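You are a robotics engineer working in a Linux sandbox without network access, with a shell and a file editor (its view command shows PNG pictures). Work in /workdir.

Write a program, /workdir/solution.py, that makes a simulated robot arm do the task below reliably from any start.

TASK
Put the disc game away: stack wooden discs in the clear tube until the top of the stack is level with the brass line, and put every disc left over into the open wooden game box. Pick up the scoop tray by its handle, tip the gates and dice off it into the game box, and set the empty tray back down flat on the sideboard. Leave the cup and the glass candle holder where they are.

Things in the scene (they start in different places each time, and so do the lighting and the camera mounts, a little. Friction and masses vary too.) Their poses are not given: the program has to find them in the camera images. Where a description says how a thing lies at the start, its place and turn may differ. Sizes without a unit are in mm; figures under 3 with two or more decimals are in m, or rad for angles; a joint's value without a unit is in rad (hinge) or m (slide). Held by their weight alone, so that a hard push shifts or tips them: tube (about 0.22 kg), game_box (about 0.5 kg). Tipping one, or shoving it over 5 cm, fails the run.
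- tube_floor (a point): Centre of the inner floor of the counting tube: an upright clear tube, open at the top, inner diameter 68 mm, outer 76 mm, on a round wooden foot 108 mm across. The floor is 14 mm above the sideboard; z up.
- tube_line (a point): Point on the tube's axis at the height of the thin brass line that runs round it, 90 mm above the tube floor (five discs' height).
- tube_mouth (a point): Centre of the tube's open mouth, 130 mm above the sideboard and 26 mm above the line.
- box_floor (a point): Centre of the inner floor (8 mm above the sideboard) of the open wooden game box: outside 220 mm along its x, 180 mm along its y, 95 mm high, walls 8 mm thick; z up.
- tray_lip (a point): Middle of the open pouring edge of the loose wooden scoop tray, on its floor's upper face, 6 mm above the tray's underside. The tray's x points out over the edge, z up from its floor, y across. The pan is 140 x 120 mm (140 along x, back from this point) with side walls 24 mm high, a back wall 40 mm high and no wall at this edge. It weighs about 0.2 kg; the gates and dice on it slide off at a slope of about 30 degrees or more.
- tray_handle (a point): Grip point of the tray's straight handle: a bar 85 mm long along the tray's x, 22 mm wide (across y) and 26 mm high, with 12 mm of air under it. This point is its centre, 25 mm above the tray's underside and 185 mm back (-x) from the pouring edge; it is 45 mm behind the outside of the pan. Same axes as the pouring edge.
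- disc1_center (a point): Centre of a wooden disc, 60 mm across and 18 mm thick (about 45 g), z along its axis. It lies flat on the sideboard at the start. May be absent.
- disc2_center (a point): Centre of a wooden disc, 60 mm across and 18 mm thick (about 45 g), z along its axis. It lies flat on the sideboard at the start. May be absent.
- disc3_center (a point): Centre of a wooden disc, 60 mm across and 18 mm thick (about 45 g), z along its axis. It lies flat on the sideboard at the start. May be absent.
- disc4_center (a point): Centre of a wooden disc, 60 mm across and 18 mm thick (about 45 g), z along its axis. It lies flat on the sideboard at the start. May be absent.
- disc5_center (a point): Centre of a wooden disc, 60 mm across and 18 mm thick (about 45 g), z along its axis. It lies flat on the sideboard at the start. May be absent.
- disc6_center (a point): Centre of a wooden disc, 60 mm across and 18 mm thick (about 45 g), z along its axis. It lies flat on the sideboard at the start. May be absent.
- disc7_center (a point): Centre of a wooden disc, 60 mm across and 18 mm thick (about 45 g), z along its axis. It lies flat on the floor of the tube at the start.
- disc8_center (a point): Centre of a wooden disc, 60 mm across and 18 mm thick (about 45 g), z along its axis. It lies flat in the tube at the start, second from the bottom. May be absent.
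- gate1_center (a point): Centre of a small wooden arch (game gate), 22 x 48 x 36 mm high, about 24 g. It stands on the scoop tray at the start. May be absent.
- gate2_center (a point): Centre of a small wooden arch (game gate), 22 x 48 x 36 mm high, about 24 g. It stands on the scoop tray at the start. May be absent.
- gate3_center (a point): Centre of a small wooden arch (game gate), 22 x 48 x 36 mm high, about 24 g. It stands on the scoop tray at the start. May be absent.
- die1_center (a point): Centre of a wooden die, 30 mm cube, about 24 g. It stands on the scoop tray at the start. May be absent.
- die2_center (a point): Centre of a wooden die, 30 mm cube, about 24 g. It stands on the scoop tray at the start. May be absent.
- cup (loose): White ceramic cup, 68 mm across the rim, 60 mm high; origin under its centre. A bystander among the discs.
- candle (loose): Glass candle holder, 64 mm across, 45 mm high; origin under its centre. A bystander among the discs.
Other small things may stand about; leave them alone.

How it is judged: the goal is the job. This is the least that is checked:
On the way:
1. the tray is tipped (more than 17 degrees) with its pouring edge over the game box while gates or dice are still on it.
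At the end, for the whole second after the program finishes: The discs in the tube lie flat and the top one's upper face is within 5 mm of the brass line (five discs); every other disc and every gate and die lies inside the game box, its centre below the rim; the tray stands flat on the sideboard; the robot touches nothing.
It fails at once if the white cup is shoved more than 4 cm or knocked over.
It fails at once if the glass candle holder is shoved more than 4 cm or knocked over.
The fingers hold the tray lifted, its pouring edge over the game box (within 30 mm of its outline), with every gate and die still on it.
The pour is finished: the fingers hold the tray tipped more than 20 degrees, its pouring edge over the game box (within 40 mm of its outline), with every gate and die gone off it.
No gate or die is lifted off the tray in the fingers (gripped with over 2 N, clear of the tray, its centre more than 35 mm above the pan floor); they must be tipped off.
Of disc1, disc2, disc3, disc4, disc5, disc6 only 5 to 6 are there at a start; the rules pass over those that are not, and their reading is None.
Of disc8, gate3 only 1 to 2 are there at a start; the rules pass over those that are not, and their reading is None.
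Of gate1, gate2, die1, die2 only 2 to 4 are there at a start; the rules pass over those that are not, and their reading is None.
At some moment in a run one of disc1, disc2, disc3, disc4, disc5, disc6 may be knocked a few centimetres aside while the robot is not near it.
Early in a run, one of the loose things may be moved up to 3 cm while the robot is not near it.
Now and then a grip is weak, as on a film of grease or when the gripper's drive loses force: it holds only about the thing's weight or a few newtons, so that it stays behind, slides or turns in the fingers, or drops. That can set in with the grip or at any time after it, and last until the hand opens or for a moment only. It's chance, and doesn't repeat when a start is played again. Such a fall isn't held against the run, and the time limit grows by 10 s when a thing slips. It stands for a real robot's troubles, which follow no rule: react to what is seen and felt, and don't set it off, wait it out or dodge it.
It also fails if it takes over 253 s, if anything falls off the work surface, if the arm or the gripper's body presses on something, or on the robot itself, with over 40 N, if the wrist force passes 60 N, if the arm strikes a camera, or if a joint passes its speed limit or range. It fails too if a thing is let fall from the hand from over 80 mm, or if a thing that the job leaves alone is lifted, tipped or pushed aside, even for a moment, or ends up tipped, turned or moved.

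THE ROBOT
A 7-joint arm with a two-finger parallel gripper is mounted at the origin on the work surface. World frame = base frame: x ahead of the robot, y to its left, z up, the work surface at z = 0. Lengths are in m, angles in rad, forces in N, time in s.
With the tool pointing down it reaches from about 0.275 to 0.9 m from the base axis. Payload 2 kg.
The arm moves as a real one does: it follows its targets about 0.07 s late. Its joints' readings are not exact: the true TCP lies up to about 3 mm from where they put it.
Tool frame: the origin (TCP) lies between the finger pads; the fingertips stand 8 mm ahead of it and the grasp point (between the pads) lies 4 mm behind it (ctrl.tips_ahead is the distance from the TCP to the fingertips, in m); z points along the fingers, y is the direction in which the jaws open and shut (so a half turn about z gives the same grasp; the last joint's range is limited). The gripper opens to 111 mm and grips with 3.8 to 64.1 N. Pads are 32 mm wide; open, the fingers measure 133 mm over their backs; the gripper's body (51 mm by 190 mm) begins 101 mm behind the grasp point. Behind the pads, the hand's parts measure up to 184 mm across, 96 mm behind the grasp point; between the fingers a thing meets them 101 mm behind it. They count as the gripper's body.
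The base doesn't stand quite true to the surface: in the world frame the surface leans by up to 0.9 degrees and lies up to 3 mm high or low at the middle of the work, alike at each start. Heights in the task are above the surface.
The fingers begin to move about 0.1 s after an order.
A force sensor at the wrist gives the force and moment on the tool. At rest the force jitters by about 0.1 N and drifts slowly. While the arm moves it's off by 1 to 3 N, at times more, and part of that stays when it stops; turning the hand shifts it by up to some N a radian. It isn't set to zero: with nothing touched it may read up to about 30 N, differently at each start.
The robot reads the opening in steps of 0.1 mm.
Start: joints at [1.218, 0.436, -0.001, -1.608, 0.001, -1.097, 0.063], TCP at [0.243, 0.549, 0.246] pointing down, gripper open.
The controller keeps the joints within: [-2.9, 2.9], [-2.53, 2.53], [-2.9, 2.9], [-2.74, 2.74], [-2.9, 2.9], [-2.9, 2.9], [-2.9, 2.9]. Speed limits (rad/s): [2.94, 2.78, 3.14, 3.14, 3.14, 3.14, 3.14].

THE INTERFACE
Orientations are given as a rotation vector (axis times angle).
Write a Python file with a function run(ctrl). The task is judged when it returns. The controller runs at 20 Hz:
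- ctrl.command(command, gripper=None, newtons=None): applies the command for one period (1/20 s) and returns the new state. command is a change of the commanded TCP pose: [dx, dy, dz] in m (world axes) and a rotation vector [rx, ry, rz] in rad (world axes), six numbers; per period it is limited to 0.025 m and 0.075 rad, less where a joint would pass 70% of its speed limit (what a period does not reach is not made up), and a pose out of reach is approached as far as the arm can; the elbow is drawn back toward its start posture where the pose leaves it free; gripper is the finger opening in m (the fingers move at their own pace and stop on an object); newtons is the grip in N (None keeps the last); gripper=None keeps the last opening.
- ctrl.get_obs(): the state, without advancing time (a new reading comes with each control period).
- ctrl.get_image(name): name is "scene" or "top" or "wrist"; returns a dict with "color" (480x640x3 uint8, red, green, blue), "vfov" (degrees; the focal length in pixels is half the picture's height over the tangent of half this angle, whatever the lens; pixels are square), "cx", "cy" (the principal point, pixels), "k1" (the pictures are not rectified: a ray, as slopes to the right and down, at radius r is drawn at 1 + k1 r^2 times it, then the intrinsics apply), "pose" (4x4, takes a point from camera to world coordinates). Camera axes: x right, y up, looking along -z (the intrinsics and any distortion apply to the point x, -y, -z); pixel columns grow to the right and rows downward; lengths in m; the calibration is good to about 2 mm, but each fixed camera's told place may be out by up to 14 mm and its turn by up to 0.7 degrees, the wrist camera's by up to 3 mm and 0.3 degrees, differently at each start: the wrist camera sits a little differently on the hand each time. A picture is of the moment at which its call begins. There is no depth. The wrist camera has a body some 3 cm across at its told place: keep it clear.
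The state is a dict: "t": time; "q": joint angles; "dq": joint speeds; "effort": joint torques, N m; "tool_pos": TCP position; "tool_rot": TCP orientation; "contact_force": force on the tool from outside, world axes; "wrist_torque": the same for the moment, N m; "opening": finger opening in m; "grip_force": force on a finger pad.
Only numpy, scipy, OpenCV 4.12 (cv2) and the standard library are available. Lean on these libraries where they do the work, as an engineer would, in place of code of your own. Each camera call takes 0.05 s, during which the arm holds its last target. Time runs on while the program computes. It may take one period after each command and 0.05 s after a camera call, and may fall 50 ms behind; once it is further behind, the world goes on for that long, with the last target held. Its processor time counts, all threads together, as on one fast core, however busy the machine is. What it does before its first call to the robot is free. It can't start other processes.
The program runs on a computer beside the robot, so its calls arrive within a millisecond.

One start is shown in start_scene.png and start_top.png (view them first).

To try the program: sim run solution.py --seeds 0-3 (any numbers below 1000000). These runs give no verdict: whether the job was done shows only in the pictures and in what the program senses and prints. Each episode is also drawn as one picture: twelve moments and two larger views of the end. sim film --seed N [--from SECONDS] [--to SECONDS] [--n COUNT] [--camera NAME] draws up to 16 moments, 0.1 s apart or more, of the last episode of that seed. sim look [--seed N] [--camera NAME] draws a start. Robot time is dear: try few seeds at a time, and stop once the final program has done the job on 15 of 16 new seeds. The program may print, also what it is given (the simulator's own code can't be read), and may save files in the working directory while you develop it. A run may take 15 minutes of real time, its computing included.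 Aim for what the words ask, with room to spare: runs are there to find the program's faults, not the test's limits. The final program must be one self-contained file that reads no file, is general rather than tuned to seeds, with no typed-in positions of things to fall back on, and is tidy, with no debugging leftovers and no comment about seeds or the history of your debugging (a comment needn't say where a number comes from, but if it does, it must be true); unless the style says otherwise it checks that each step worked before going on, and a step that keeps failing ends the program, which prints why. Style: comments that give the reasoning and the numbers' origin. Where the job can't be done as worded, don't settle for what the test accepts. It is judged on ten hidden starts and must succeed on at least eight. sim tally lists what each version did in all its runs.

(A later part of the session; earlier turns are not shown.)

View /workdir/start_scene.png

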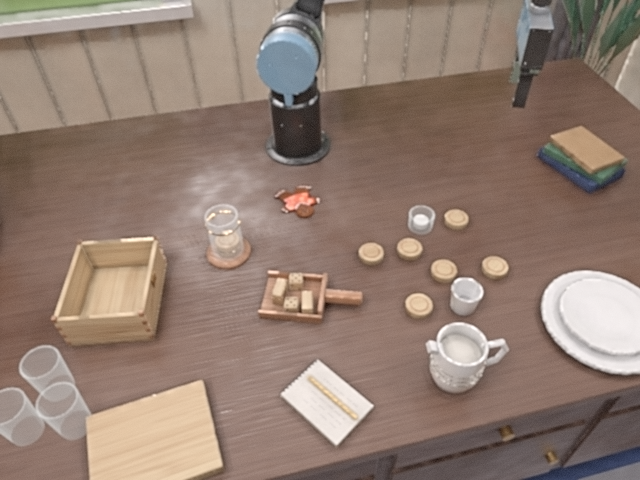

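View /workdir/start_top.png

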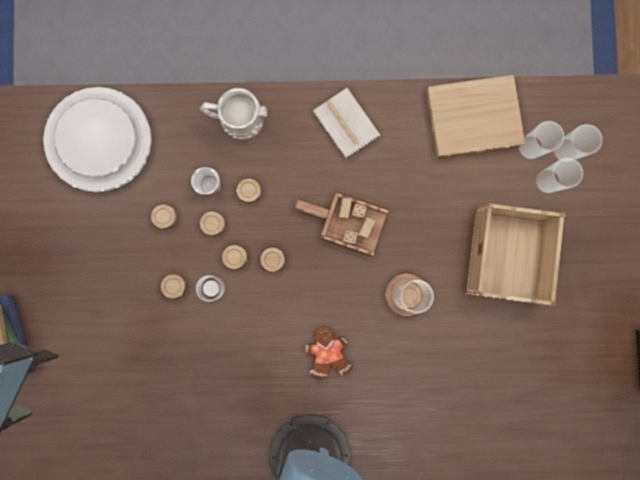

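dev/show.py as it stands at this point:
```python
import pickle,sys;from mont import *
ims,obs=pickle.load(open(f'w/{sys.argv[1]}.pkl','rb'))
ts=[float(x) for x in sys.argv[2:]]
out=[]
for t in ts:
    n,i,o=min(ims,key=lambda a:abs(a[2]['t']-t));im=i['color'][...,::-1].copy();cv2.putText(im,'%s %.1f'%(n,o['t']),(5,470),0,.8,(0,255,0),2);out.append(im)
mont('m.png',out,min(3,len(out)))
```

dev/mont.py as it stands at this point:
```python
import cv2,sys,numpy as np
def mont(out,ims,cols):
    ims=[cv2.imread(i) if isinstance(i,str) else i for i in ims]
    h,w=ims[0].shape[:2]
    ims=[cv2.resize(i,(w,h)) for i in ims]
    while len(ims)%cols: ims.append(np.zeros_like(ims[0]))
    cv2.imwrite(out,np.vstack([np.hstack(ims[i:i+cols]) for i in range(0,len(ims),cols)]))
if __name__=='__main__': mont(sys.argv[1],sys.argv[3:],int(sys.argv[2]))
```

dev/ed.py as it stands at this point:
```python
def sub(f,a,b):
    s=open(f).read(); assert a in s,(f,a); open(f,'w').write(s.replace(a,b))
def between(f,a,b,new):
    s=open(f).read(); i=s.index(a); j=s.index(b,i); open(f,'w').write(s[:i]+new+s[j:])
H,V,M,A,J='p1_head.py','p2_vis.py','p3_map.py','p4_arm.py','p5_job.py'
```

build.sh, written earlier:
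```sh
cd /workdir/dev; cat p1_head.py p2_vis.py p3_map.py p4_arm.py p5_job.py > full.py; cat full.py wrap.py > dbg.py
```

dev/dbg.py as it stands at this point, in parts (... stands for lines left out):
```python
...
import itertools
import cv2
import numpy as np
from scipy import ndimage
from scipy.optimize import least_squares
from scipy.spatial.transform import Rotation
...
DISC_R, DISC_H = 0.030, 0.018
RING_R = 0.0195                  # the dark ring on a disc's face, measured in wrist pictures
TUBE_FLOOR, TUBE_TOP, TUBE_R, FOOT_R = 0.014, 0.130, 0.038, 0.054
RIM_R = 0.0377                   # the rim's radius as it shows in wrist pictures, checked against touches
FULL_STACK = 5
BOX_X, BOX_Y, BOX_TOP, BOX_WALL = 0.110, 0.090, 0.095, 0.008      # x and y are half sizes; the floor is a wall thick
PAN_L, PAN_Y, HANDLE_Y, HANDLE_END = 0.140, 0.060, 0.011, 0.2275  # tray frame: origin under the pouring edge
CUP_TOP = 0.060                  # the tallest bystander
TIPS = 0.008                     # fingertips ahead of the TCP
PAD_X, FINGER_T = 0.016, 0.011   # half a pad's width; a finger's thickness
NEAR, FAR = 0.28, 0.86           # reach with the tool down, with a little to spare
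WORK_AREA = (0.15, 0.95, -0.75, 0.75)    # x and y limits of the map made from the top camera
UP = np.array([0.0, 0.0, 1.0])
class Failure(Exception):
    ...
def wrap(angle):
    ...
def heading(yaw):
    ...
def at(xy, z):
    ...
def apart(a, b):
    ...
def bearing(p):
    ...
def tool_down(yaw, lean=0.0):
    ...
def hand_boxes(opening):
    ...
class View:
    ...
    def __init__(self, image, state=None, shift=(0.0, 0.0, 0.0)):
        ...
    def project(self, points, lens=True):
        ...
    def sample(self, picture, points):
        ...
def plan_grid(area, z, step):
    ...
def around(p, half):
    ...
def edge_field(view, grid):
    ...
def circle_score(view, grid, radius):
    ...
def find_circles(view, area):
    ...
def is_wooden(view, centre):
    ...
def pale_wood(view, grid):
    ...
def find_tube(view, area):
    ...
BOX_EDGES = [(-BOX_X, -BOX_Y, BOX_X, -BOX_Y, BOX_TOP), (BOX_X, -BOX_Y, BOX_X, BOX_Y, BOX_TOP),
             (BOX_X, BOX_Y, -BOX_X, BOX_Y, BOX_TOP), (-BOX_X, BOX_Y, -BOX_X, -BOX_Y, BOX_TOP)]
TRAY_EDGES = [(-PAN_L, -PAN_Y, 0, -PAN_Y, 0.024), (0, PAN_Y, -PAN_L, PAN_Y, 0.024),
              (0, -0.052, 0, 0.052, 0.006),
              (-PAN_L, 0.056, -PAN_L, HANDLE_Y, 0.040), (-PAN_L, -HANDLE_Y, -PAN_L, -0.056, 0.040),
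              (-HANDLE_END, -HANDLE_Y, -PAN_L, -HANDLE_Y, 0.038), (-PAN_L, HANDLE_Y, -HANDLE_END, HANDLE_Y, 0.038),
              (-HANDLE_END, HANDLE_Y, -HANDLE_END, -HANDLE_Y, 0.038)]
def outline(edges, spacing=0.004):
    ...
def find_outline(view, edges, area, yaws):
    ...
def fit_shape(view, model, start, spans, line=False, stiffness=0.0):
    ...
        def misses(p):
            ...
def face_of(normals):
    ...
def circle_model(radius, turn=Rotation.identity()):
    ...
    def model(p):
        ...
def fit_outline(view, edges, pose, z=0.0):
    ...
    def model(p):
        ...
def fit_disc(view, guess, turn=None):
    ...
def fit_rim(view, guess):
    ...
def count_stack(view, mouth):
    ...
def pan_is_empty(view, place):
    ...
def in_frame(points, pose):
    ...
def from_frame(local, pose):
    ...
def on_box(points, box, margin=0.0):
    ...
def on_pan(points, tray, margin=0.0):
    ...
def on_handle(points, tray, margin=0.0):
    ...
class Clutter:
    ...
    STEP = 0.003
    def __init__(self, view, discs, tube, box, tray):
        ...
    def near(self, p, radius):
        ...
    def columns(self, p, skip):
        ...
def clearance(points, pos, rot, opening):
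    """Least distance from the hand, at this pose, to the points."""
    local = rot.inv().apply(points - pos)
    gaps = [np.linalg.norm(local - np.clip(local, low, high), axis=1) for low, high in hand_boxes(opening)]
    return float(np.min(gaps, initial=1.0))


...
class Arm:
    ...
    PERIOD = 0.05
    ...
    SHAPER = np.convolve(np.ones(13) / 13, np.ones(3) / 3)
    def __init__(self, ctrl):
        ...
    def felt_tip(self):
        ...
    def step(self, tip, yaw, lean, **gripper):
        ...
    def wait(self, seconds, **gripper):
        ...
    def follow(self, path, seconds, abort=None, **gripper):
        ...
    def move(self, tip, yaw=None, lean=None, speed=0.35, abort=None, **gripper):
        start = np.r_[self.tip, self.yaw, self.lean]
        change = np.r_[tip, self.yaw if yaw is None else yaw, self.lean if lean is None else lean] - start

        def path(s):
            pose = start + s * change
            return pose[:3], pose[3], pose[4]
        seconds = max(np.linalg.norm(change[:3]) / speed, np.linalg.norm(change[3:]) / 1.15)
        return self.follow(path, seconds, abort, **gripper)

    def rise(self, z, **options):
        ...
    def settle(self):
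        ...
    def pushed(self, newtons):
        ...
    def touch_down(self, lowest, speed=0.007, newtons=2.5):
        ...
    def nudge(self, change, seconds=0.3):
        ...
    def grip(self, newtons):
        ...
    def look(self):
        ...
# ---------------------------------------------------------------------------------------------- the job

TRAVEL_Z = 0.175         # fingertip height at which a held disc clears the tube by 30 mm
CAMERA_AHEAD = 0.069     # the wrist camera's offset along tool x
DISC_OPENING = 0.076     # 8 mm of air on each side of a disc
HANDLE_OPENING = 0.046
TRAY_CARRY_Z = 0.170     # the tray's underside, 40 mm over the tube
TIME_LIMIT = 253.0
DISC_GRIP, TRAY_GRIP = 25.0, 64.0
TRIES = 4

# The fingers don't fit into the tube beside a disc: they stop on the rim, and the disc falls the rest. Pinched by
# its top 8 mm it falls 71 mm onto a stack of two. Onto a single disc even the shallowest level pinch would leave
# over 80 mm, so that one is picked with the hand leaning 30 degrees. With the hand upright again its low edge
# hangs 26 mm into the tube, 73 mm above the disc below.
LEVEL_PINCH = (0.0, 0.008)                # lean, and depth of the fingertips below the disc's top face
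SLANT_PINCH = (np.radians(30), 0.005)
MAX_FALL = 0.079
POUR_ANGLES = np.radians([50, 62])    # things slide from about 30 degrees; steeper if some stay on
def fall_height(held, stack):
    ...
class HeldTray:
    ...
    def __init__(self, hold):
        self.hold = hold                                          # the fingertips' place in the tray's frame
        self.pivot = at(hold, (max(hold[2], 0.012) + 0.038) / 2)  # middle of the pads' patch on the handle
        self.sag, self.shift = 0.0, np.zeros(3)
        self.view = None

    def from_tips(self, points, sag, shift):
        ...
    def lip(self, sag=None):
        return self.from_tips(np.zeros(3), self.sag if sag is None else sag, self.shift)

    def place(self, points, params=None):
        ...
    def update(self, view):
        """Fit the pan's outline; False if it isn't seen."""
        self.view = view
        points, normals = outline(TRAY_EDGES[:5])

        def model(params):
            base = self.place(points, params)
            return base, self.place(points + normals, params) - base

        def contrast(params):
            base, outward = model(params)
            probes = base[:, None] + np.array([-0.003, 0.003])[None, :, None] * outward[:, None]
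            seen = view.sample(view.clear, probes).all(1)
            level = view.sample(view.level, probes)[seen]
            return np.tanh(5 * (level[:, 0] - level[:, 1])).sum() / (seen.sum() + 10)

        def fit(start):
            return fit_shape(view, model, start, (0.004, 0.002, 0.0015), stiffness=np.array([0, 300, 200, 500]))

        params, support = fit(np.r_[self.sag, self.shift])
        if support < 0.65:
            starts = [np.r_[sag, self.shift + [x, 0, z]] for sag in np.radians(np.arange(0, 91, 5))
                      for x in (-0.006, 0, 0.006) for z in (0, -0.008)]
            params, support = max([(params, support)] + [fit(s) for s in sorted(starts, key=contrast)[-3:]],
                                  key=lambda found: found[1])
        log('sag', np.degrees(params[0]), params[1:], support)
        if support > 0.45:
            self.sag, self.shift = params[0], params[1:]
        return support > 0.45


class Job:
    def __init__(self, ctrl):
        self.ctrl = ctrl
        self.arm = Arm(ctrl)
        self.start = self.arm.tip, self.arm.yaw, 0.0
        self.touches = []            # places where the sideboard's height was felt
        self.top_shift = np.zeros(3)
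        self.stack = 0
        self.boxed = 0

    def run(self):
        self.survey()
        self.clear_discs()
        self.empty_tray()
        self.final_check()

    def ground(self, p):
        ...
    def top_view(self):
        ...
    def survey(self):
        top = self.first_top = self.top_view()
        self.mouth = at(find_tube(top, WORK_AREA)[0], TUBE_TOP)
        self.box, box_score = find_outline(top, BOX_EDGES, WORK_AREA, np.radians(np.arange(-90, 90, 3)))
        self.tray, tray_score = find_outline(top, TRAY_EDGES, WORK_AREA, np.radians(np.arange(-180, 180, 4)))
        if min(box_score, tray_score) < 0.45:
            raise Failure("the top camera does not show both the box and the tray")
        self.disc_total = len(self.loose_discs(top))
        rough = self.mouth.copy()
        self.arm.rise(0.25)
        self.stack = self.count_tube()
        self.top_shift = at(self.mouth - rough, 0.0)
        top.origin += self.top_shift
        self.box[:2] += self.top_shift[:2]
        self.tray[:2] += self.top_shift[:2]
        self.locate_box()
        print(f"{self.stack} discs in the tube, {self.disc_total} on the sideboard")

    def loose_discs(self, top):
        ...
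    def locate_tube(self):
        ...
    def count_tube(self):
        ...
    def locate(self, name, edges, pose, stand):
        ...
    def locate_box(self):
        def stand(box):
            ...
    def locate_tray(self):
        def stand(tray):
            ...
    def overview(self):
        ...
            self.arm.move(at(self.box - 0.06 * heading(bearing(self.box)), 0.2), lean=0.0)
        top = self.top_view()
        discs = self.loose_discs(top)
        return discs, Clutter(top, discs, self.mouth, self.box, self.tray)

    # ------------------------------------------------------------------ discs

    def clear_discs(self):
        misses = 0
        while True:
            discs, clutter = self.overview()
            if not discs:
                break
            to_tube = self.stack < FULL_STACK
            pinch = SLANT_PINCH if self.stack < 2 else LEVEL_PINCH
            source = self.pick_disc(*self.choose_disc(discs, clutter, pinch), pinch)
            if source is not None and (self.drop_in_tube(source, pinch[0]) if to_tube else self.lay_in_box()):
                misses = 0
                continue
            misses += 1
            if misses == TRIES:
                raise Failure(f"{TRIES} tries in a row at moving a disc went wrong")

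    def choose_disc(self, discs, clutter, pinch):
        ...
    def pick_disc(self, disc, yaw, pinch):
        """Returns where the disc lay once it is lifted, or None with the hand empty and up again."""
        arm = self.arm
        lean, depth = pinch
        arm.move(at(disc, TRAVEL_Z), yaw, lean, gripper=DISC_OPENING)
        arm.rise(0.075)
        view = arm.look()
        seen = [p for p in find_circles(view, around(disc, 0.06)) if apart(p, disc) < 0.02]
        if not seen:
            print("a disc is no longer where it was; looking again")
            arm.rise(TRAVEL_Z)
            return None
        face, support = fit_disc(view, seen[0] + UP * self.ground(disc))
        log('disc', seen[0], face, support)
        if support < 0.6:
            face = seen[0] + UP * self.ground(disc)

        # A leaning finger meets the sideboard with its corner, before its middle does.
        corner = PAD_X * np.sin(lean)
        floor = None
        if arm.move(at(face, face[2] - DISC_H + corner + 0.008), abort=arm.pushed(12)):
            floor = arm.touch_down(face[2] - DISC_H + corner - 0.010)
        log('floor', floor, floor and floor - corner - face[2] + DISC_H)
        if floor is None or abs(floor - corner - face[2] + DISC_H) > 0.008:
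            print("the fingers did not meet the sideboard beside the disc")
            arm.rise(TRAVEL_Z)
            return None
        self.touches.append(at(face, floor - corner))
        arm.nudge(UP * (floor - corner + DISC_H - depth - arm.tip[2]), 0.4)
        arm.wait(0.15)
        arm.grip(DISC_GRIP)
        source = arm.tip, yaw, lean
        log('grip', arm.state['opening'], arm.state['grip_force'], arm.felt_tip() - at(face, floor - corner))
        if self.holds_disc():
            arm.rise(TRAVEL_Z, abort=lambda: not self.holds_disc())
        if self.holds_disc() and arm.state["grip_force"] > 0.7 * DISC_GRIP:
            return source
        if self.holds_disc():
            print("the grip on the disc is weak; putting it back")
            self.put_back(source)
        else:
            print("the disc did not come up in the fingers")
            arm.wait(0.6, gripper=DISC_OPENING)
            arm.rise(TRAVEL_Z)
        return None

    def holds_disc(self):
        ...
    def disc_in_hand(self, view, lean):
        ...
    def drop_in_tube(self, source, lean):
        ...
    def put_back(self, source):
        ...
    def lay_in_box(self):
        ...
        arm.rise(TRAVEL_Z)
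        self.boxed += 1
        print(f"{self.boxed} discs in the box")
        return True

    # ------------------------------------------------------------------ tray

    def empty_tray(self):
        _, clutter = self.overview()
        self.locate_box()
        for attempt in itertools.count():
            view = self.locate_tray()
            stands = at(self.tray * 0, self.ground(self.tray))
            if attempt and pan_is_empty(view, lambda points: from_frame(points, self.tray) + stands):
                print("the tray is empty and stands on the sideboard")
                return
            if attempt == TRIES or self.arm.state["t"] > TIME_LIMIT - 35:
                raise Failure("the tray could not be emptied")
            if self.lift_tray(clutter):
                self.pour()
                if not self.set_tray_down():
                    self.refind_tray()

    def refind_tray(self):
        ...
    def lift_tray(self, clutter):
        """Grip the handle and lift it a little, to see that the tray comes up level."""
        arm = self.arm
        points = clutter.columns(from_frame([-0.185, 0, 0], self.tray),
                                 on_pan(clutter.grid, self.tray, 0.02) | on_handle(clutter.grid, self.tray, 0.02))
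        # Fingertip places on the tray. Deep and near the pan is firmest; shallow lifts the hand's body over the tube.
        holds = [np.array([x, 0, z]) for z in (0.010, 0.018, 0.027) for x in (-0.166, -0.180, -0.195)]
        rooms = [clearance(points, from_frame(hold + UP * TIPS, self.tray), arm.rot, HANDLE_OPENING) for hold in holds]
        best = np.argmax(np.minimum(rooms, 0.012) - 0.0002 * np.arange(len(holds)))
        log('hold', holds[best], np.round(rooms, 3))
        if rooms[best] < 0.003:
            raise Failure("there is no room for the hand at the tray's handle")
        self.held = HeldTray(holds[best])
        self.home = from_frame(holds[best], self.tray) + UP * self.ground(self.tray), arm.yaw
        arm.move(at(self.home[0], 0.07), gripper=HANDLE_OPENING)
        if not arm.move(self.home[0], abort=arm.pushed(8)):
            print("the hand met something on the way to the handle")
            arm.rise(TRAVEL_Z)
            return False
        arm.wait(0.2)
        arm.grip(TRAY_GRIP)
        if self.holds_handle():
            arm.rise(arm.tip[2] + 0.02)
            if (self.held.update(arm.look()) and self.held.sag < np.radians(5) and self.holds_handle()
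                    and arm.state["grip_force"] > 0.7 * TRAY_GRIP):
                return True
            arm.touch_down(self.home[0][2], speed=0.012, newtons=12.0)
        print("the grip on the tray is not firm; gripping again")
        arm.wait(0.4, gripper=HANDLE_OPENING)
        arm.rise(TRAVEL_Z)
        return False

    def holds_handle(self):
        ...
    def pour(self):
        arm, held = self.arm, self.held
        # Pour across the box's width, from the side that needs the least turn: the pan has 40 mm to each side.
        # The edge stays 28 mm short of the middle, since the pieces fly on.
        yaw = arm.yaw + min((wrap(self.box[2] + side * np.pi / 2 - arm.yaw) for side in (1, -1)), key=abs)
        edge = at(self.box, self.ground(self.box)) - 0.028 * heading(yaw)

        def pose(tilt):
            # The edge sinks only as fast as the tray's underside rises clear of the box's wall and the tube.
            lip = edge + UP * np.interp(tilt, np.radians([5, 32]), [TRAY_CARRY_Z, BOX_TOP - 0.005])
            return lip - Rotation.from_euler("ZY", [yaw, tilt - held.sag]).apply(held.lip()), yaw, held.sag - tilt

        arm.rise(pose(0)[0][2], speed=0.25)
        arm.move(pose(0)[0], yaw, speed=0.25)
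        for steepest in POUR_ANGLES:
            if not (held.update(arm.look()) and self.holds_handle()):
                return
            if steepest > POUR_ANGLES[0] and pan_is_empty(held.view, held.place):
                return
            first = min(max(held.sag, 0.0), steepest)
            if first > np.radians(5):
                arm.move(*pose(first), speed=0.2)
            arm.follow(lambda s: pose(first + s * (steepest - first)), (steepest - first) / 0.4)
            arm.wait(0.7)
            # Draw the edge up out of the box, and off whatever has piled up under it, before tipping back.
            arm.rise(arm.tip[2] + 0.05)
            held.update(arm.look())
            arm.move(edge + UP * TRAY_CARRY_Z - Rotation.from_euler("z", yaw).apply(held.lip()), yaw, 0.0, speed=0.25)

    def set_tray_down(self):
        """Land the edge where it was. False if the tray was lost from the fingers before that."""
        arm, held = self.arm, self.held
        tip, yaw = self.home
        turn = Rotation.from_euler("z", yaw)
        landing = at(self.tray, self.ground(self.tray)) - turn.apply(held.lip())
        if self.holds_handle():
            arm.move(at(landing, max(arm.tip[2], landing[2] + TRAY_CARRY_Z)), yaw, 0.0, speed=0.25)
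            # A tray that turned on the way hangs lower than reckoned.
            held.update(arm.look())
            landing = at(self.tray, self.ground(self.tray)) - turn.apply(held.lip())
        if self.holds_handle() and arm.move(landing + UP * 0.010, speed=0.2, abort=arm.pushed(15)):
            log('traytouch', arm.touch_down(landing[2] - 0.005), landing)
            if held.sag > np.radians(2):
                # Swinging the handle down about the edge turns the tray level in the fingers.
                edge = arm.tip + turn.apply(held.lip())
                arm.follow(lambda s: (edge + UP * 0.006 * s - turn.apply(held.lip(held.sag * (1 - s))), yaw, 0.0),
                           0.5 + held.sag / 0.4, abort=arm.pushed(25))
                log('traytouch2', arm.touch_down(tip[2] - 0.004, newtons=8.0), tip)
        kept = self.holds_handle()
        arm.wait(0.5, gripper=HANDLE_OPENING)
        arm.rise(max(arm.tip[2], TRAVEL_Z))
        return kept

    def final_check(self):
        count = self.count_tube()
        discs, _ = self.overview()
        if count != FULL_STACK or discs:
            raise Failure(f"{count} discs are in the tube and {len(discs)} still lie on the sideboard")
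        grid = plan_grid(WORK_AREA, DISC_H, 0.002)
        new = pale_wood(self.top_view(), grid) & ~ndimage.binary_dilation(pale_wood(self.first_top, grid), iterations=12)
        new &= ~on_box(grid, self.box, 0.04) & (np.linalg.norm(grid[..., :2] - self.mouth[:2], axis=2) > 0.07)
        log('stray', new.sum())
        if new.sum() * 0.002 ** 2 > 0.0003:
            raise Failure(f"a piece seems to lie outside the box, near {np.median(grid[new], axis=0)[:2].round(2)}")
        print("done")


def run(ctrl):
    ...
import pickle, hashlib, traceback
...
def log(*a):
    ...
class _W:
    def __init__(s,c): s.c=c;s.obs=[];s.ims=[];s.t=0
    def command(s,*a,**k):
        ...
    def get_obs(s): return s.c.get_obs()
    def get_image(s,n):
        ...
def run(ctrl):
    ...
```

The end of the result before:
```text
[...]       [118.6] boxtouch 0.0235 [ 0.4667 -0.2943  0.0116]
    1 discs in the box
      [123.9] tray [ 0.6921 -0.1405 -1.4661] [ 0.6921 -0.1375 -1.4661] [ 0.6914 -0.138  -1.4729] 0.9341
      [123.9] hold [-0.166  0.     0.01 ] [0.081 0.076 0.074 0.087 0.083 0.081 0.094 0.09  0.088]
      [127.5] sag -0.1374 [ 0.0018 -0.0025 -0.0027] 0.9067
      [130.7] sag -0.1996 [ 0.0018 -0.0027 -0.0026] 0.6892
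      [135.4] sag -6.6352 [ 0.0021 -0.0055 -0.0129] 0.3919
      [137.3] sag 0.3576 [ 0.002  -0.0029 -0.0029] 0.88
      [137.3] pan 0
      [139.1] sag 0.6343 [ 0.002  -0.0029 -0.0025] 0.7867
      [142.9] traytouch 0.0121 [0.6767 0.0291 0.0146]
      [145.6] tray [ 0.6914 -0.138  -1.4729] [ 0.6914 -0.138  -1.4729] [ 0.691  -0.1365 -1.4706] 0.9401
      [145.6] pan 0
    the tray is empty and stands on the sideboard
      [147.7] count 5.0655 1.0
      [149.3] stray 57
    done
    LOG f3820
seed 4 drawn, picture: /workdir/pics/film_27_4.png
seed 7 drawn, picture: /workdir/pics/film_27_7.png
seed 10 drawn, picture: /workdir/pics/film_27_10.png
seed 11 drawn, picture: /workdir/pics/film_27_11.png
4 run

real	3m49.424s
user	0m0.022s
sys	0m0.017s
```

```bash
cd /workdir; sim film --seed 10 --from 25.4 --to 26.6 --n 12 --camera wrist;  sim film --seed 7 --from 8 --to 19 --n 12 --camera scene; cd dev; python3 show.py 368af 136.1 137.9 19.5; cp m.png m2.png; python3 show.py f3820 135.4 149.3 28; python3 mont.py m.png 1 m2.png m.png; ls -t ../pics | head -3
```

View /workdir/dev/m.png

```text
picture: /workdir/pics/part_0_10.png
picture: /workdir/pics/part_1_7.png
part_1_7.png
part_0_10.png
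film_27_11.png
```

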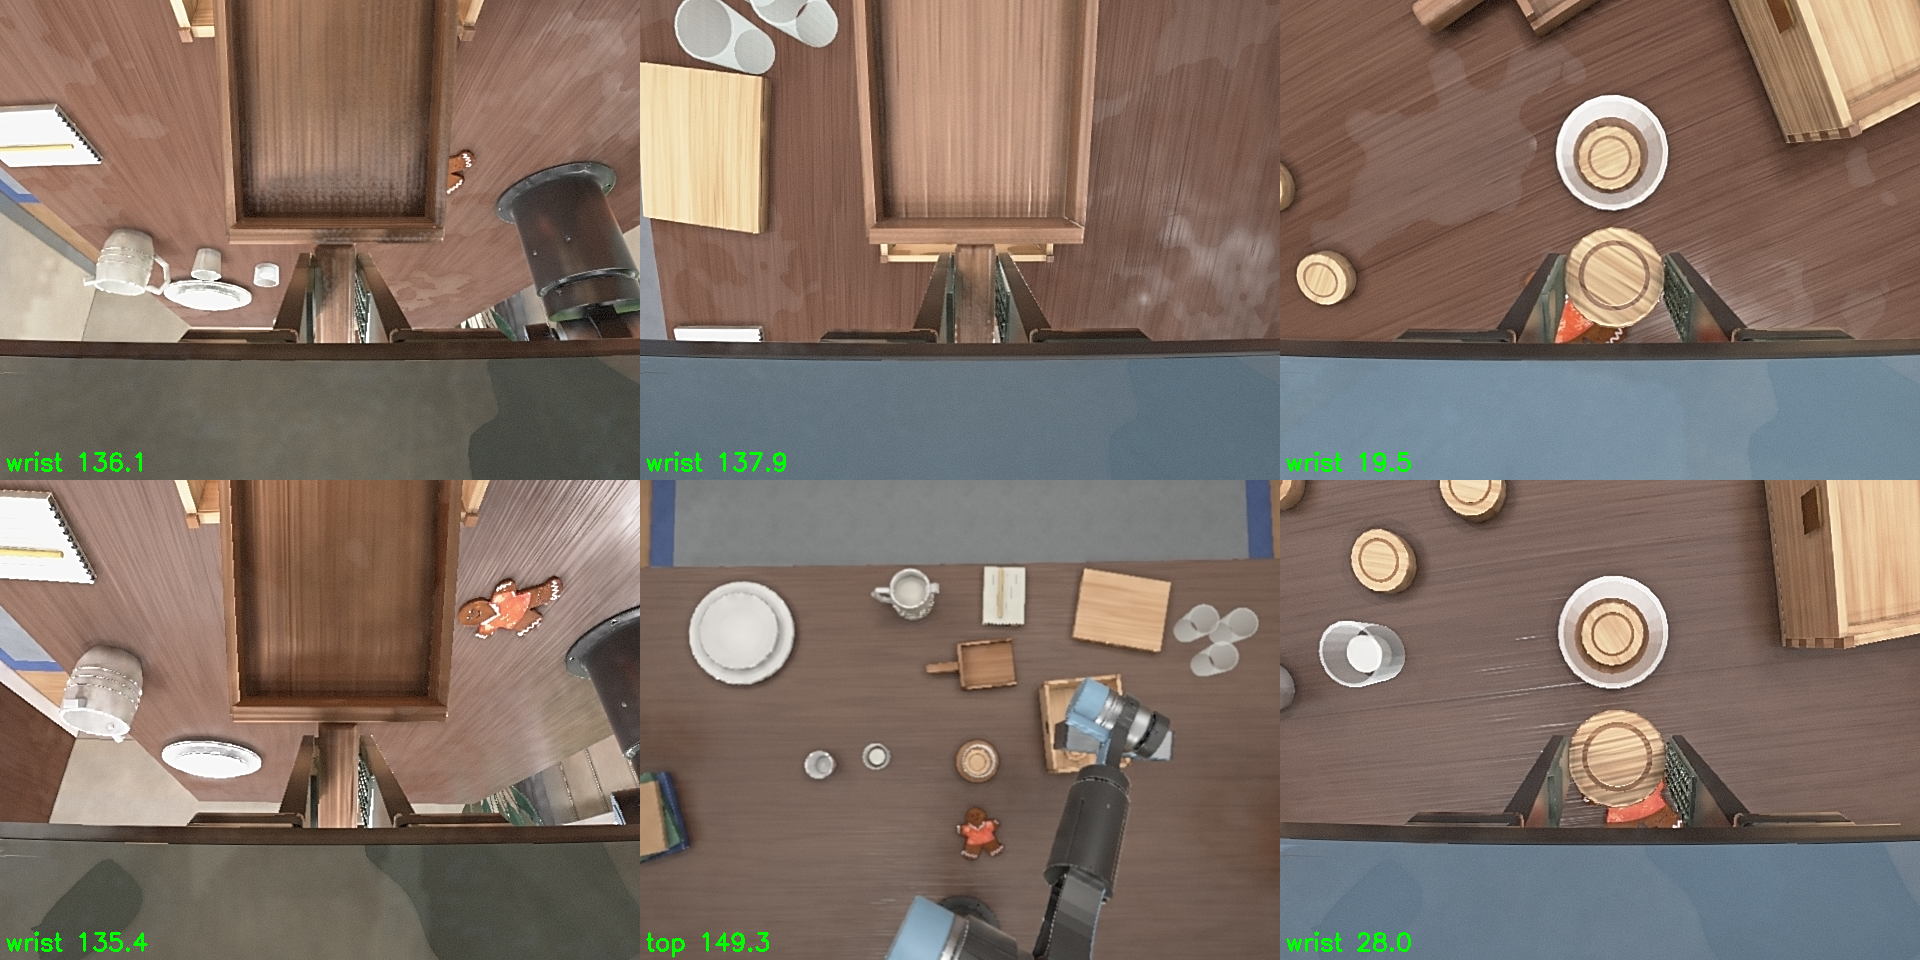

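View /workdir/pics/part_0_10.png

```bash
cd /workdir/dev; cat > q.py <<'E'
import pickle,numpy as np,sys
np.set_printoptions(precision=2,suppress=True,linewidth=200)
for h in sys.argv[1:]:
    I,O=pickle.load(open(f'w/{h}.pkl','rb'));q=np.array([o['q'] for o in O]);dq=np.array([o['dq'] for o in O]);t=np.array([o['t'] for o in O])
    print(h,'min',q.min(0),'max',q.max(0),'dq',np.abs(dq).max(0))
    k=np.abs(dq).max(1).argmax()
    if np.abs(dq).max()>1.8:
        for j in range(k-16,k+17,4): print('  ',round(t[j],1),O[j]['tool_pos'],q[j],dq[j])
E
python3 q.py 039b1 368af c2859 f3820
```

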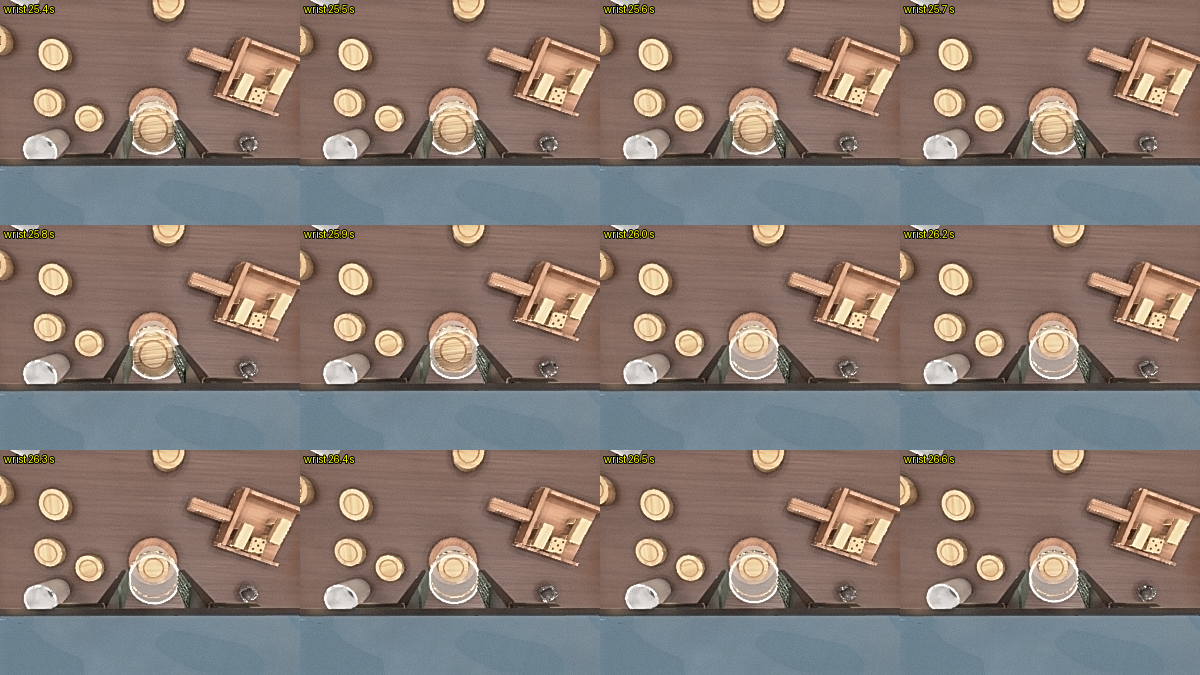

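```text
039b1 min [-0.96  0.14 -0.63 -2.22 -0.39 -1.79 -0.95] max [ 1.22  1.02  0.25 -1.39  0.45 -0.5   1.97] dq [1.23 0.68 0.51 0.86 0.62 1.18 1.9 ]
   8.3 [ 0.38 -0.37  0.22] [-0.5   0.39 -0.27 -1.8   0.15 -0.95 -0.81] [ 0.3  -0.13  0.02 -0.21  0.09  0.22  0.67]
   8.5 [ 0.4  -0.33  0.21] [-0.42  0.36 -0.27 -1.85  0.17 -0.89 -0.64] [ 0.58 -0.16 -0.01 -0.29  0.09  0.4   1.13]
   8.7 [ 0.44 -0.27  0.21] [-0.27  0.33 -0.28 -1.91  0.17 -0.79 -0.37] [ 0.86 -0.11 -0.1  -0.28 -0.04  0.51  1.51]
   8.9 [ 0.48 -0.21  0.21] [-0.08  0.33 -0.31 -1.95  0.14 -0.69 -0.04] [ 1.05  0.03 -0.23 -0.15 -0.28  0.47  1.77]
   9.1 [ 0.52 -0.15  0.2 ] [ 0.15  0.35 -0.38 -1.96  0.07 -0.61  0.33] [ 1.22  0.28 -0.43  0.04 -0.39  0.3   1.9 ]
   9.3 [ 0.55 -0.1   0.2 ] [ 0.39  0.43 -0.48 -1.93  0.   -0.58  0.7 ] [ 1.15  0.52 -0.51  0.31 -0.26  0.    1.74]
   9.5 [ 0.59 -0.04  0.19] [ 0.59  0.55 -0.57 -1.84 -0.03 -0.61  1.02] [ 0.83  0.66 -0.37  0.57 -0.09 -0.34  1.47]
   9.7 [0.63 0.02 0.19] [ 0.72  0.69 -0.62 -1.7  -0.04 -0.71  1.29] [ 0.45  0.66 -0.15  0.79 -0.04 -0.63  1.2 ]
   9.9 [0.66 0.07 0.18] [ 0.77  0.8  -0.63 -1.55 -0.05 -0.84  1.48] [ 0.11  0.44  0.02  0.68 -0.08 -0.6   0.78]
368af min [-1.    0.08 -0.77 -2.25 -0.37 -1.83 -0.99] max [ 1.22  0.91  0.3  -1.29  0.4  -0.37  2.06] dq [1.73 0.79 0.84 0.67 0.78 0.76 2.21]
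   17.1 [0.49 0.02 0.18] [ 0.85  0.55 -0.52 -1.98 -0.35 -0.78  1.95] [-0.12 -0.3   0.05 -0.33 -0.11  0.3  -0.31]
   17.3 [0.47 0.01 0.18] [ 0.81  0.46 -0.51 -2.07 -0.37 -0.7   1.84] [-0.32 -0.52  0.12 -0.52 -0.09  0.48 -0.8 ]
   17.5 [ 0.45 -0.02  0.18] [ 0.7   0.34 -0.46 -2.17 -0.37 -0.6   1.6 ] [-0.87 -0.71  0.36 -0.52  0.23  0.39 -1.73]
   17.7 [ 0.41 -0.05  0.18] [ 0.48  0.21 -0.37 -2.25 -0.26 -0.57  1.19] [-1.18 -0.44  0.44 -0.16  0.73 -0.   -2.21]
   17.9 [ 0.39 -0.08  0.18] [ 0.26  0.16 -0.3  -2.25 -0.11 -0.6   0.75] [-0.99 -0.12  0.24  0.04  0.74 -0.35 -2.21]
   18.1 [ 0.36 -0.11  0.18] [ 0.1   0.15 -0.27 -2.23 -0.   -0.68  0.39] [-0.6   0.01  0.08  0.1   0.3  -0.34 -1.34]
   18.3 [ 0.34 -0.12  0.18] [ 0.02  0.16 -0.26 -2.22  0.03 -0.73  0.2 ] [-0.24  0.04  0.04  0.05  0.07 -0.17 -0.55]
   18.5 [ 0.34 -0.13  0.18] [-0.01  0.16 -0.26 -2.21  0.04 -0.75  0.15] [-0.01  0.    0.03  0.01  0.   -0.01 -0.04]
   18.7 [ 0.34 -0.13  0.18] [-0.01  0.16 -0.25 -2.21  0.04 -0.75  0.15] [-0.02  0.    0.03  0.   -0.   -0.02 -0.07]
c2859 min [-1.02  0.15 -0.43 -2.21 -0.45 -1.83 -1.03] max [ 1.24  0.9   0.41 -1.07  0.41 -0.42  2.14] dq [1.27 0.68 0.42 0.84 0.79 1.08 2.21]
   16.9 [0.47 0.35 0.18] [ 1.22  0.6  -0.33 -1.79 -0.42 -0.87  1.95] [-0.11 -0.28  0.01 -0.39 -0.03  0.33 -0.31]
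   17.1 [0.46 0.32 0.18] [ 1.18  0.52 -0.33 -1.9  -0.42 -0.78  1.84] [-0.31 -0.5   0.06 -0.64 -0.    0.55 -0.75]
   17.3 [0.45 0.26 0.18] [ 1.08  0.4  -0.3  -2.03 -0.4  -0.67  1.62] [-0.78 -0.67  0.24 -0.7   0.29  0.52 -1.56]
   17.5 [0.43 0.2  0.18] [ 0.87  0.28 -0.23 -2.15 -0.29 -0.6   1.24] [-1.24 -0.54  0.42 -0.37  0.73  0.09 -2.19]
   17.7 [0.42 0.13 0.18] [ 0.63  0.2  -0.16 -2.18 -0.14 -0.62  0.8 ] [-1.11 -0.2   0.24 -0.06  0.76 -0.28 -2.21]
   17.9 [0.41 0.08 0.18] [ 0.44  0.19 -0.14 -2.18 -0.02 -0.69  0.41] [-0.72  0.    0.01  0.08  0.36 -0.35 -1.5 ]
   18.1 [0.4  0.04 0.18] [ 0.34  0.19 -0.14 -2.16  0.02 -0.75  0.2 ] [-0.32  0.04 -0.01  0.06  0.1  -0.21 -0.71]
   18.3 [0.39 0.03 0.18] [ 0.3   0.2  -0.14 -2.16  0.03 -0.77  0.12] [-0.04  0.02 -0.01  0.02  0.02 -0.04 -0.13]
   18.5 [0.4  0.03 0.18] [ 0.31  0.2  -0.14 -2.15  0.03 -0.78  0.11] [ 0.02  0.01 -0.01  0.01  0.   -0.   -0.  ]
f3820 min [-0.84  0.11 -0.62 -2.25 -0.47 -1.69 -0.91] max [ 1.22  1.01  0.31 -1.34  0.5  -0.56  2.07] dq [1.3  0.75 0.56 0.92 0.78 1.04 2.21]
   26.3 [0.65 0.16 0.18] [ 0.71  0.69 -0.25 -1.59 -0.43 -0.96  1.89] [-0.04 -0.3   0.01 -0.48 -0.01  0.38 -0.29]
   26.5 [0.62 0.14 0.18] [ 0.69  0.61 -0.24 -1.72 -0.43 -0.85  1.79] [-0.16 -0.54  0.07 -0.8  -0.    0.63 -0.68]
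   26.7 [0.57 0.11 0.18] [ 0.63  0.48 -0.21 -1.89 -0.41 -0.72  1.6 ] [-0.5  -0.73  0.25 -0.92  0.23  0.62 -1.35]
   26.9 [0.52 0.07 0.18] [ 0.48  0.33 -0.14 -2.05 -0.33 -0.63  1.26] [-0.9  -0.67  0.44 -0.66  0.63  0.22 -1.99]
   27.1 [0.46 0.03 0.18] [ 0.29  0.22 -0.06 -2.15 -0.18 -0.63  0.83] [-0.95 -0.43  0.34 -0.35  0.77 -0.19 -2.21]
   27.3 [ 0.41 -0.    0.18] [ 0.14  0.16 -0.03 -2.2  -0.05 -0.69  0.45] [-0.51 -0.17 -0.   -0.13  0.41 -0.33 -1.56]
   27.5 [ 0.38 -0.03  0.18] [ 0.08  0.14 -0.04 -2.22 -0.   -0.74  0.21] [-0.19 -0.05 -0.08 -0.06  0.12 -0.21 -0.81]
   27.7 [ 0.37 -0.04  0.18] [ 0.06  0.14 -0.05 -2.23  0.01 -0.77  0.11] [-0.02 -0.01 -0.05 -0.01  0.02 -0.06 -0.23]
   27.9 [ 0.36 -0.04  0.18] [ 0.06  0.14 -0.06 -2.23  0.01 -0.78  0.1 ] [ 0.05  0.01 -0.04  0.01  0.01 -0.01 -0.01]
```

```bash
cd /workdir/dev; python3 - <<'E'
from ed import *
sub(A,'''        seconds = max(np.linalg.norm(change[:3]) / speed, np.linalg.norm(change[3:]) / 1.15)
''','''        # The last joint has to make the hand's turn and undo the base's.
        twist = change[3] - wrap(bearing(tip) - bearing(self.tip))
        seconds = max(np.linalg.norm(change[:3]) / speed, np.linalg.norm(change[3:]) / 1.15, abs(twist) / 1.2)
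''')
between(J,"        rough = self.mouth.copy()","        print(f\"{self.stack} discs in the tube, ",'''        rough_tube, rough_box = self.mouth.copy(), self.box.copy()
        self.arm.rise(0.25)
        self.stack = self.count_tube()
        self.locate_box()
        # Where the wrist camera found these two tells the top camera's error, unless one was moved meanwhile.
        shifts = [at(self.mouth - rough_tube, 0.0), at(self.box - rough_box, 0.0)]
        self.top_shift = shifts[0] if apart(*shifts) < 0.015 else min(shifts, key=np.linalg.norm)
        log('shifts', *shifts)
        top.origin += self.top_shift
        self.tray[:2] += self.top_shift[:2]
''')
sub(J,"self.disc_total = len","total = len")
sub(J,"{self.disc_total} on","{total} on")
sub(J,'''        while True:
            discs, clutter = self.overview()
            if not discs:
                break
            to_tube = self.stack < FULL_STACK
''','''        while True:
            to_tube = self.stack < FULL_STACK
            if not to_tube:
                self.locate_box()
            discs, clutter = self.overview()
            if not discs:
                return clutter
''')
sub(J,'''        self.clear_discs()
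        self.empty_tray()
''','''        clutter = self.clear_discs()
        self.empty_tray(clutter)
''')
sub(J,'''    def empty_tray(self):
        _, clutter = self.overview()
        self.locate_box()
''','''    def empty_tray(self, clutter):
''')
sub(J,'''    def clear_discs(self):
''','''    def clear_discs(self):
        """Move discs until none is left on the sideboard; returns the clutter that remains."""
''')
sub(J,'''        seen = [p for p in find_circles(view, around(disc, 0.06)) if apart(p, disc) < 0.02]
        if not seen:
            print("a disc is no longer where it was; looking again")
''','''        seen = sorted(find_circles(view, around(disc, 0.13)), key=lambda p: apart(p, disc))
        if not seen or apart(seen[0], disc) > 0.02 or any(
                clearance([p], seen[0], tool_down(yaw), DISC_OPENING) < DISC_R + 0.002 for p in seen[1:]):
            print("the discs are no longer where they were; looking again")
''')
between(J,"        params, support = fit(np.r_[self.sag, self.shift])","class Job",'''        params, support = fit(np.r_[self.sag, self.shift])
        if support < 0.6:
            starts = [np.r_[sag, self.shift + [x, 0, z]] for sag in np.radians(np.arange(0, 91, 4))
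                      for x in (-0.006, 0, 0.006) for z in (0, -0.008)]
            other = max((fit(start) for start in sorted(starts, key=contrast)[-3:]), key=lambda found: found[1])
            log('sagother', np.degrees(other[0][0]), other[1], support)
            if other[1] > support + 0.15:
                params, support = other
        log('sag', np.degrees(params[0]), params[1:], support)
        if support < 0.5:
            return False
        self.sag, self.shift = params[0], params[1:]
        if self.camera_error is None:
            self.camera_error = self.shift
        return True


''')
sub(J,"        self.view = None\n","        self.camera_error = None      # the shift seen just after gripping is the camera's, not the tray's\n        self.view = None\n")
sub(J,"self.sag if sag is None else sag, self.shift)","self.sag if sag is None else sag, self.shift - self.camera_error)")
sub(J,'''            if not (held.update(arm.look()) and self.holds_handle()):
                return
            if steepest > POUR_ANGLES[0] and pan_is_empty(held.view, held.place):
                return
''','''            held.update(arm.look())
            if not self.holds_handle() or (steepest > POUR_ANGLES[0] and pan_is_empty(held.view, held.place)):
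                return
''')
between(J,"            # Draw the edge up out","    def set_tray_down",'''            # Draw the edge straight up out of the box, so high that even a tray hanging from its handle is clear.
            arm.rise(TRAY_HANGING_Z)
            arm.move(arm.tip, yaw, 0.0)

''')
sub(J,"TIME_LIMIT = 253.0\n","TRAY_HANGING_Z = TUBE_TOP + 0.185 + 0.010\nTIME_LIMIT = 253.0\n")
sub(J,'''            if first > np.radians(5):
                arm.move(*pose(first), speed=0.2)
''','''            if np.linalg.norm(pose(first)[0] - arm.tip) > 0.003:
                arm.move(*pose(first), speed=0.2)
''')
sub(J,"        log('stray'","        new &= np.linalg.norm(grid[..., :2] - self.tray[:2], axis=2) < 0.5\n        log('stray'")
sub(M,"local = rot.inv().apply(points - pos)","local = rot.inv().apply(np.subtract(points, pos))")
E
sh build.sh
cat > inj.py <<'E'

# fault injection (dev only): skip most discs, weaken the grip at chosen moments
import os
_cmd=_W.command
_S={'n':0,'t0':None,'was':False}
def command(s,c,gripper=None,newtons=None):
    o=s.obs[-1] if s.obs else None
    if o is not None:
        kind='disc' if abs(o['opening']-.059)<.002 else 'tray' if abs(o['opening']-.022)<.002 else None
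        if o['grip_force']>15 and not _S['was'] and kind:
            _S['was']=True;_S[kind]=_S.get(kind,0)+1;_S['t0']=o['t'];_S['k']=(kind,_S[kind]);_S['st']=0
        if gripper is not None and gripper>0.03: _S['was']=False
        if _S['was'] and _S['k'] in PLAN:
            dt,dur,N=PLAN[_S['k']]
            if _S['st']==0 and o['t']>_S['t0']+dt:
                _S['st']=1;print('INJECT',o['t'],_S['k'])
                if N: newtons=N
                else: gripper=.066
            elif _S['st']==1 and o['t']>_S['t0']+dt+dur:
                _S['st']=2;newtons=64 if _S['k'][0]=='tray' else 25;gripper=0.0
            if gripper==.066: _S['drop']=o['t']
    if _S.get('drop') and o['t']>_S['drop']+.3: gripper=0.0;_S['drop']=None
    return _cmd(s,c,gripper=gripper,newtons=newtons)
_W.command=command
E
(cat dbg.py; echo "PLAN={('disc',1):(1.9,9,0),('disc',5):(2.3,9,0),('tray',1):(0.3,30,8),('tray',2):(8.5,30,6)}"; cat inj.py) > i1.py
(cat dbg.py; echo "PLAN={('disc',2):(0.9,9,0),('tray',1):(6.5,0.35,8)}"; cat inj.py) > i2.py
cd ..; (sim run dev/i1.py --seeds 1 > dev/o1.txt; sim run dev/i2.py --seeds 2 > dev/o2.txt); cat dev/o1.txt dev/o2.txt | grep -v -E '\] (rim|disc|floor|box|above|held|grip|rimtouch) '
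```

```text
seed 1: ran (196.57 s, 7.12 s of it while the program computed)
  peaks (forces smoothed over 0.04 s; joint_speed as a share of its limit): {'wrist_N': 23.11, 'joint_speed': 0.42}
  printed:
      [8.5] count 2.0076 1.0
      [11.4] shifts [ 0.0107 -0.0156  0.    ] [ 0.0108 -0.0189  0.    ]
    2 discs in the tube, 6 on the sideboard
      [11.4] choose 6 [0.554 0.272 0.018] 0.4564 0.0386
    INJECT 21.0 ('disc', 1)
    the disc slipped out on the way to the tube
      [23.6] count 1.9726 1.0
      [25.1] choose 6 [0.668 0.24  0.018] 0.3449 0.0526
      [42.5] count 3.0522 1.0
    3 discs in the tube
      [44.1] choose 5 [0.45  0.428 0.018] 0.7603 0.0527
    INJECT 54.1167 ('disc', 5)
    the disc slipped out on the way to the tube
      [56.6] count 3.0587 1.0
      [58.2] choose 5 [0.362 0.134 0.018] 0.3545 0.047
      [74.6] count 4.0388 0.975
    4 discs in the tube
      [76.1] choose 4 [0.61  0.358 0.018] 1.4034 0.0321
      [93.9] count 5.1117 1.0
    5 discs in the tube
      [95.9] choose 3 [0.568 0.442 0.018] 0.6613 0.1065
      [111.8] boxtouch 0.0291 [ 0.3817 -0.3784  0.0146]
    1 discs in the box
      [114.4] choose 2 [0.44  0.184 0.018] -1.0002 0.0312
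      [129.5] boxtouch 0.0242 [ 0.4924 -0.3618  0.0146]
    2 discs in the box
      [132.4] choose 1 [0.408 0.244 0.018] 1.4116 0.0235
      [147.4] boxtouch 0.025 [ 0.4441 -0.4176  0.0146]
    3 discs in the box
      [153.3] tray [ 0.6407 -0.2166 -1.2566] [ 0.6437 -0.2166 -1.2566] [ 0.6421 -0.2165 -1.272 ] 0.8743
      [153.3] hold [-0.166  0.     0.01 ] [0.046 0.047 0.047 0.046 0.047 0.047 0.047 0.047 0.047]
    INJECT 156.1083 ('tray', 1)
      [156.9] sag 5.9765 [ 0.0023 -0.001   0.0008] 0.6329
    the grip on the tray is not firm; gripping again
      [161.5] tray [ 0.6421 -0.2165 -1.272 ] [ 0.6451 -0.2165 -1.272 ] [ 0.6458 -0.2152 -1.2555] 0.9222
      [161.5] pan 868
      [161.5] hold [-0.166  0.     0.01 ] [0.048 0.048 0.047 0.048 0.048 0.047 0.048 0.048 0.048]
      [165.1] sag -0.3079 [ 0.0012  0.001  -0.0034] 0.973
      [168.4] sag -0.28 [ 0.0011  0.0011 -0.0035] 0.9054
    INJECT 172.5083 ('tray', 2)
      [174.7] sagother 12.5251 0.4595 0.2895
      [174.7] sag 12.5251 [-0.0061  0.0013 -0.0018] 0.4595
      [174.7] pan 871
      [185.2] sagother 83.4132 0.4322 0.2692
      [185.2] sag 83.4132 [ 0.0074  0.0008 -0.0092] 0.4322
      [188.6] traytouch 0.0197 [ 0.5969 -0.0565  0.0132]
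      [191.2] tray [ 0.6458 -0.2152 -1.2555] [ 0.6488 -0.2182 -1.2555] [ 0.6486 -0.2195 -1.2693] 0.9042
      [191.2] pan 0
    the tray is empty and stands on the sideboard
      [193.2] count 5.1028 1.0
      [194.8] stray 0
    done
    LOG cbf3d
seed 1 drawn, picture: /workdir/pics/film_28_1.png
1 run
seed 2: ran (135.57 s, 2.23 s of it while the program computed)
  peaks (forces smoothed over 0.04 s; joint_speed as a share of its limit): {'wrist_N': 14.57, 'joint_speed': 0.38}
  printed:
      [4.8] count 2.0302 1.0
      [6.6] shifts [-0.0117  0.0007  0.    ] [-0.0117  0.0034  0.    ]
    2 discs in the tube, 5 on the sideboard
      [6.6] choose 5 [0.612 0.294 0.018] 0.4478 0.0455
      [24.4] count 3.0145 1.0
    3 discs in the tube
      [25.9] choose 4 [0.324 0.33  0.018] 0.9691 0.0311
      [43.8] count 4.01 1.0
    4 discs in the tube
      [45.3] choose 3 [0.448 0.332 0.018] 0.9868 0.0356
      [63.7] count 4.9791 1.0
    5 discs in the tube
      [65.5] choose 2 [0.418 0.27  0.018] 0.5735 0.0893
      [80.7] boxtouch 0.0252 [ 0.4341 -0.4405  0.0151]
    1 discs in the box
      [83.3] choose 1 [0.602 0.164 0.018] 0.9641 0.0299
      [98.1] boxtouch 0.0252 [ 0.5445 -0.4591  0.0151]
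    2 discs in the box
      [104.1] tray [ 0.6513 -0.1313 -1.4661] [ 0.6543 -0.1283 -1.4312] [ 0.6527 -0.1284 -1.4332] 0.9401
      [104.1] hold [-0.166  0.     0.01 ] [0.072 0.079 0.089 0.079 0.085 0.094 0.087 0.093 0.1  ]
      [107.7] sag -0.1612 [ 0.0005 -0.0024 -0.004 ] 0.9605
      [111.4] sag 0.1495 [ 0.0005 -0.0024 -0.0037] 0.7763
    INJECT 113.1083 ('tray', 1)
      [117.7] sagother 11.9414 0.8793 0.5366
      [117.7] sag 11.9414 [ 0.001  -0.0023 -0.0049] 0.8793
      [117.7] pan 0
      [120.3] sag 11.7944 [ 0.0009 -0.0024 -0.0054] 0.7845
      [124.2] traytouch 0.048 [0.6362 0.0285 0.0473]
      [127.5] traytouch2 0.0128 [0.6299 0.036  0.0125]
      [130.2] tray [ 0.6527 -0.1284 -1.4332] [ 0.6497 -0.1314 -1.4681] [ 0.6497 -0.131  -1.4711] 0.9401
      [130.2] pan 0
    the tray is empty and stands on the sideboard
      [132.5] count 5.0319 1.0
      [134.0] stray 0
    done
    LOG 21817
seed 2 drawn, picture: /workdir/pics/film_29_2.png
1 run
```

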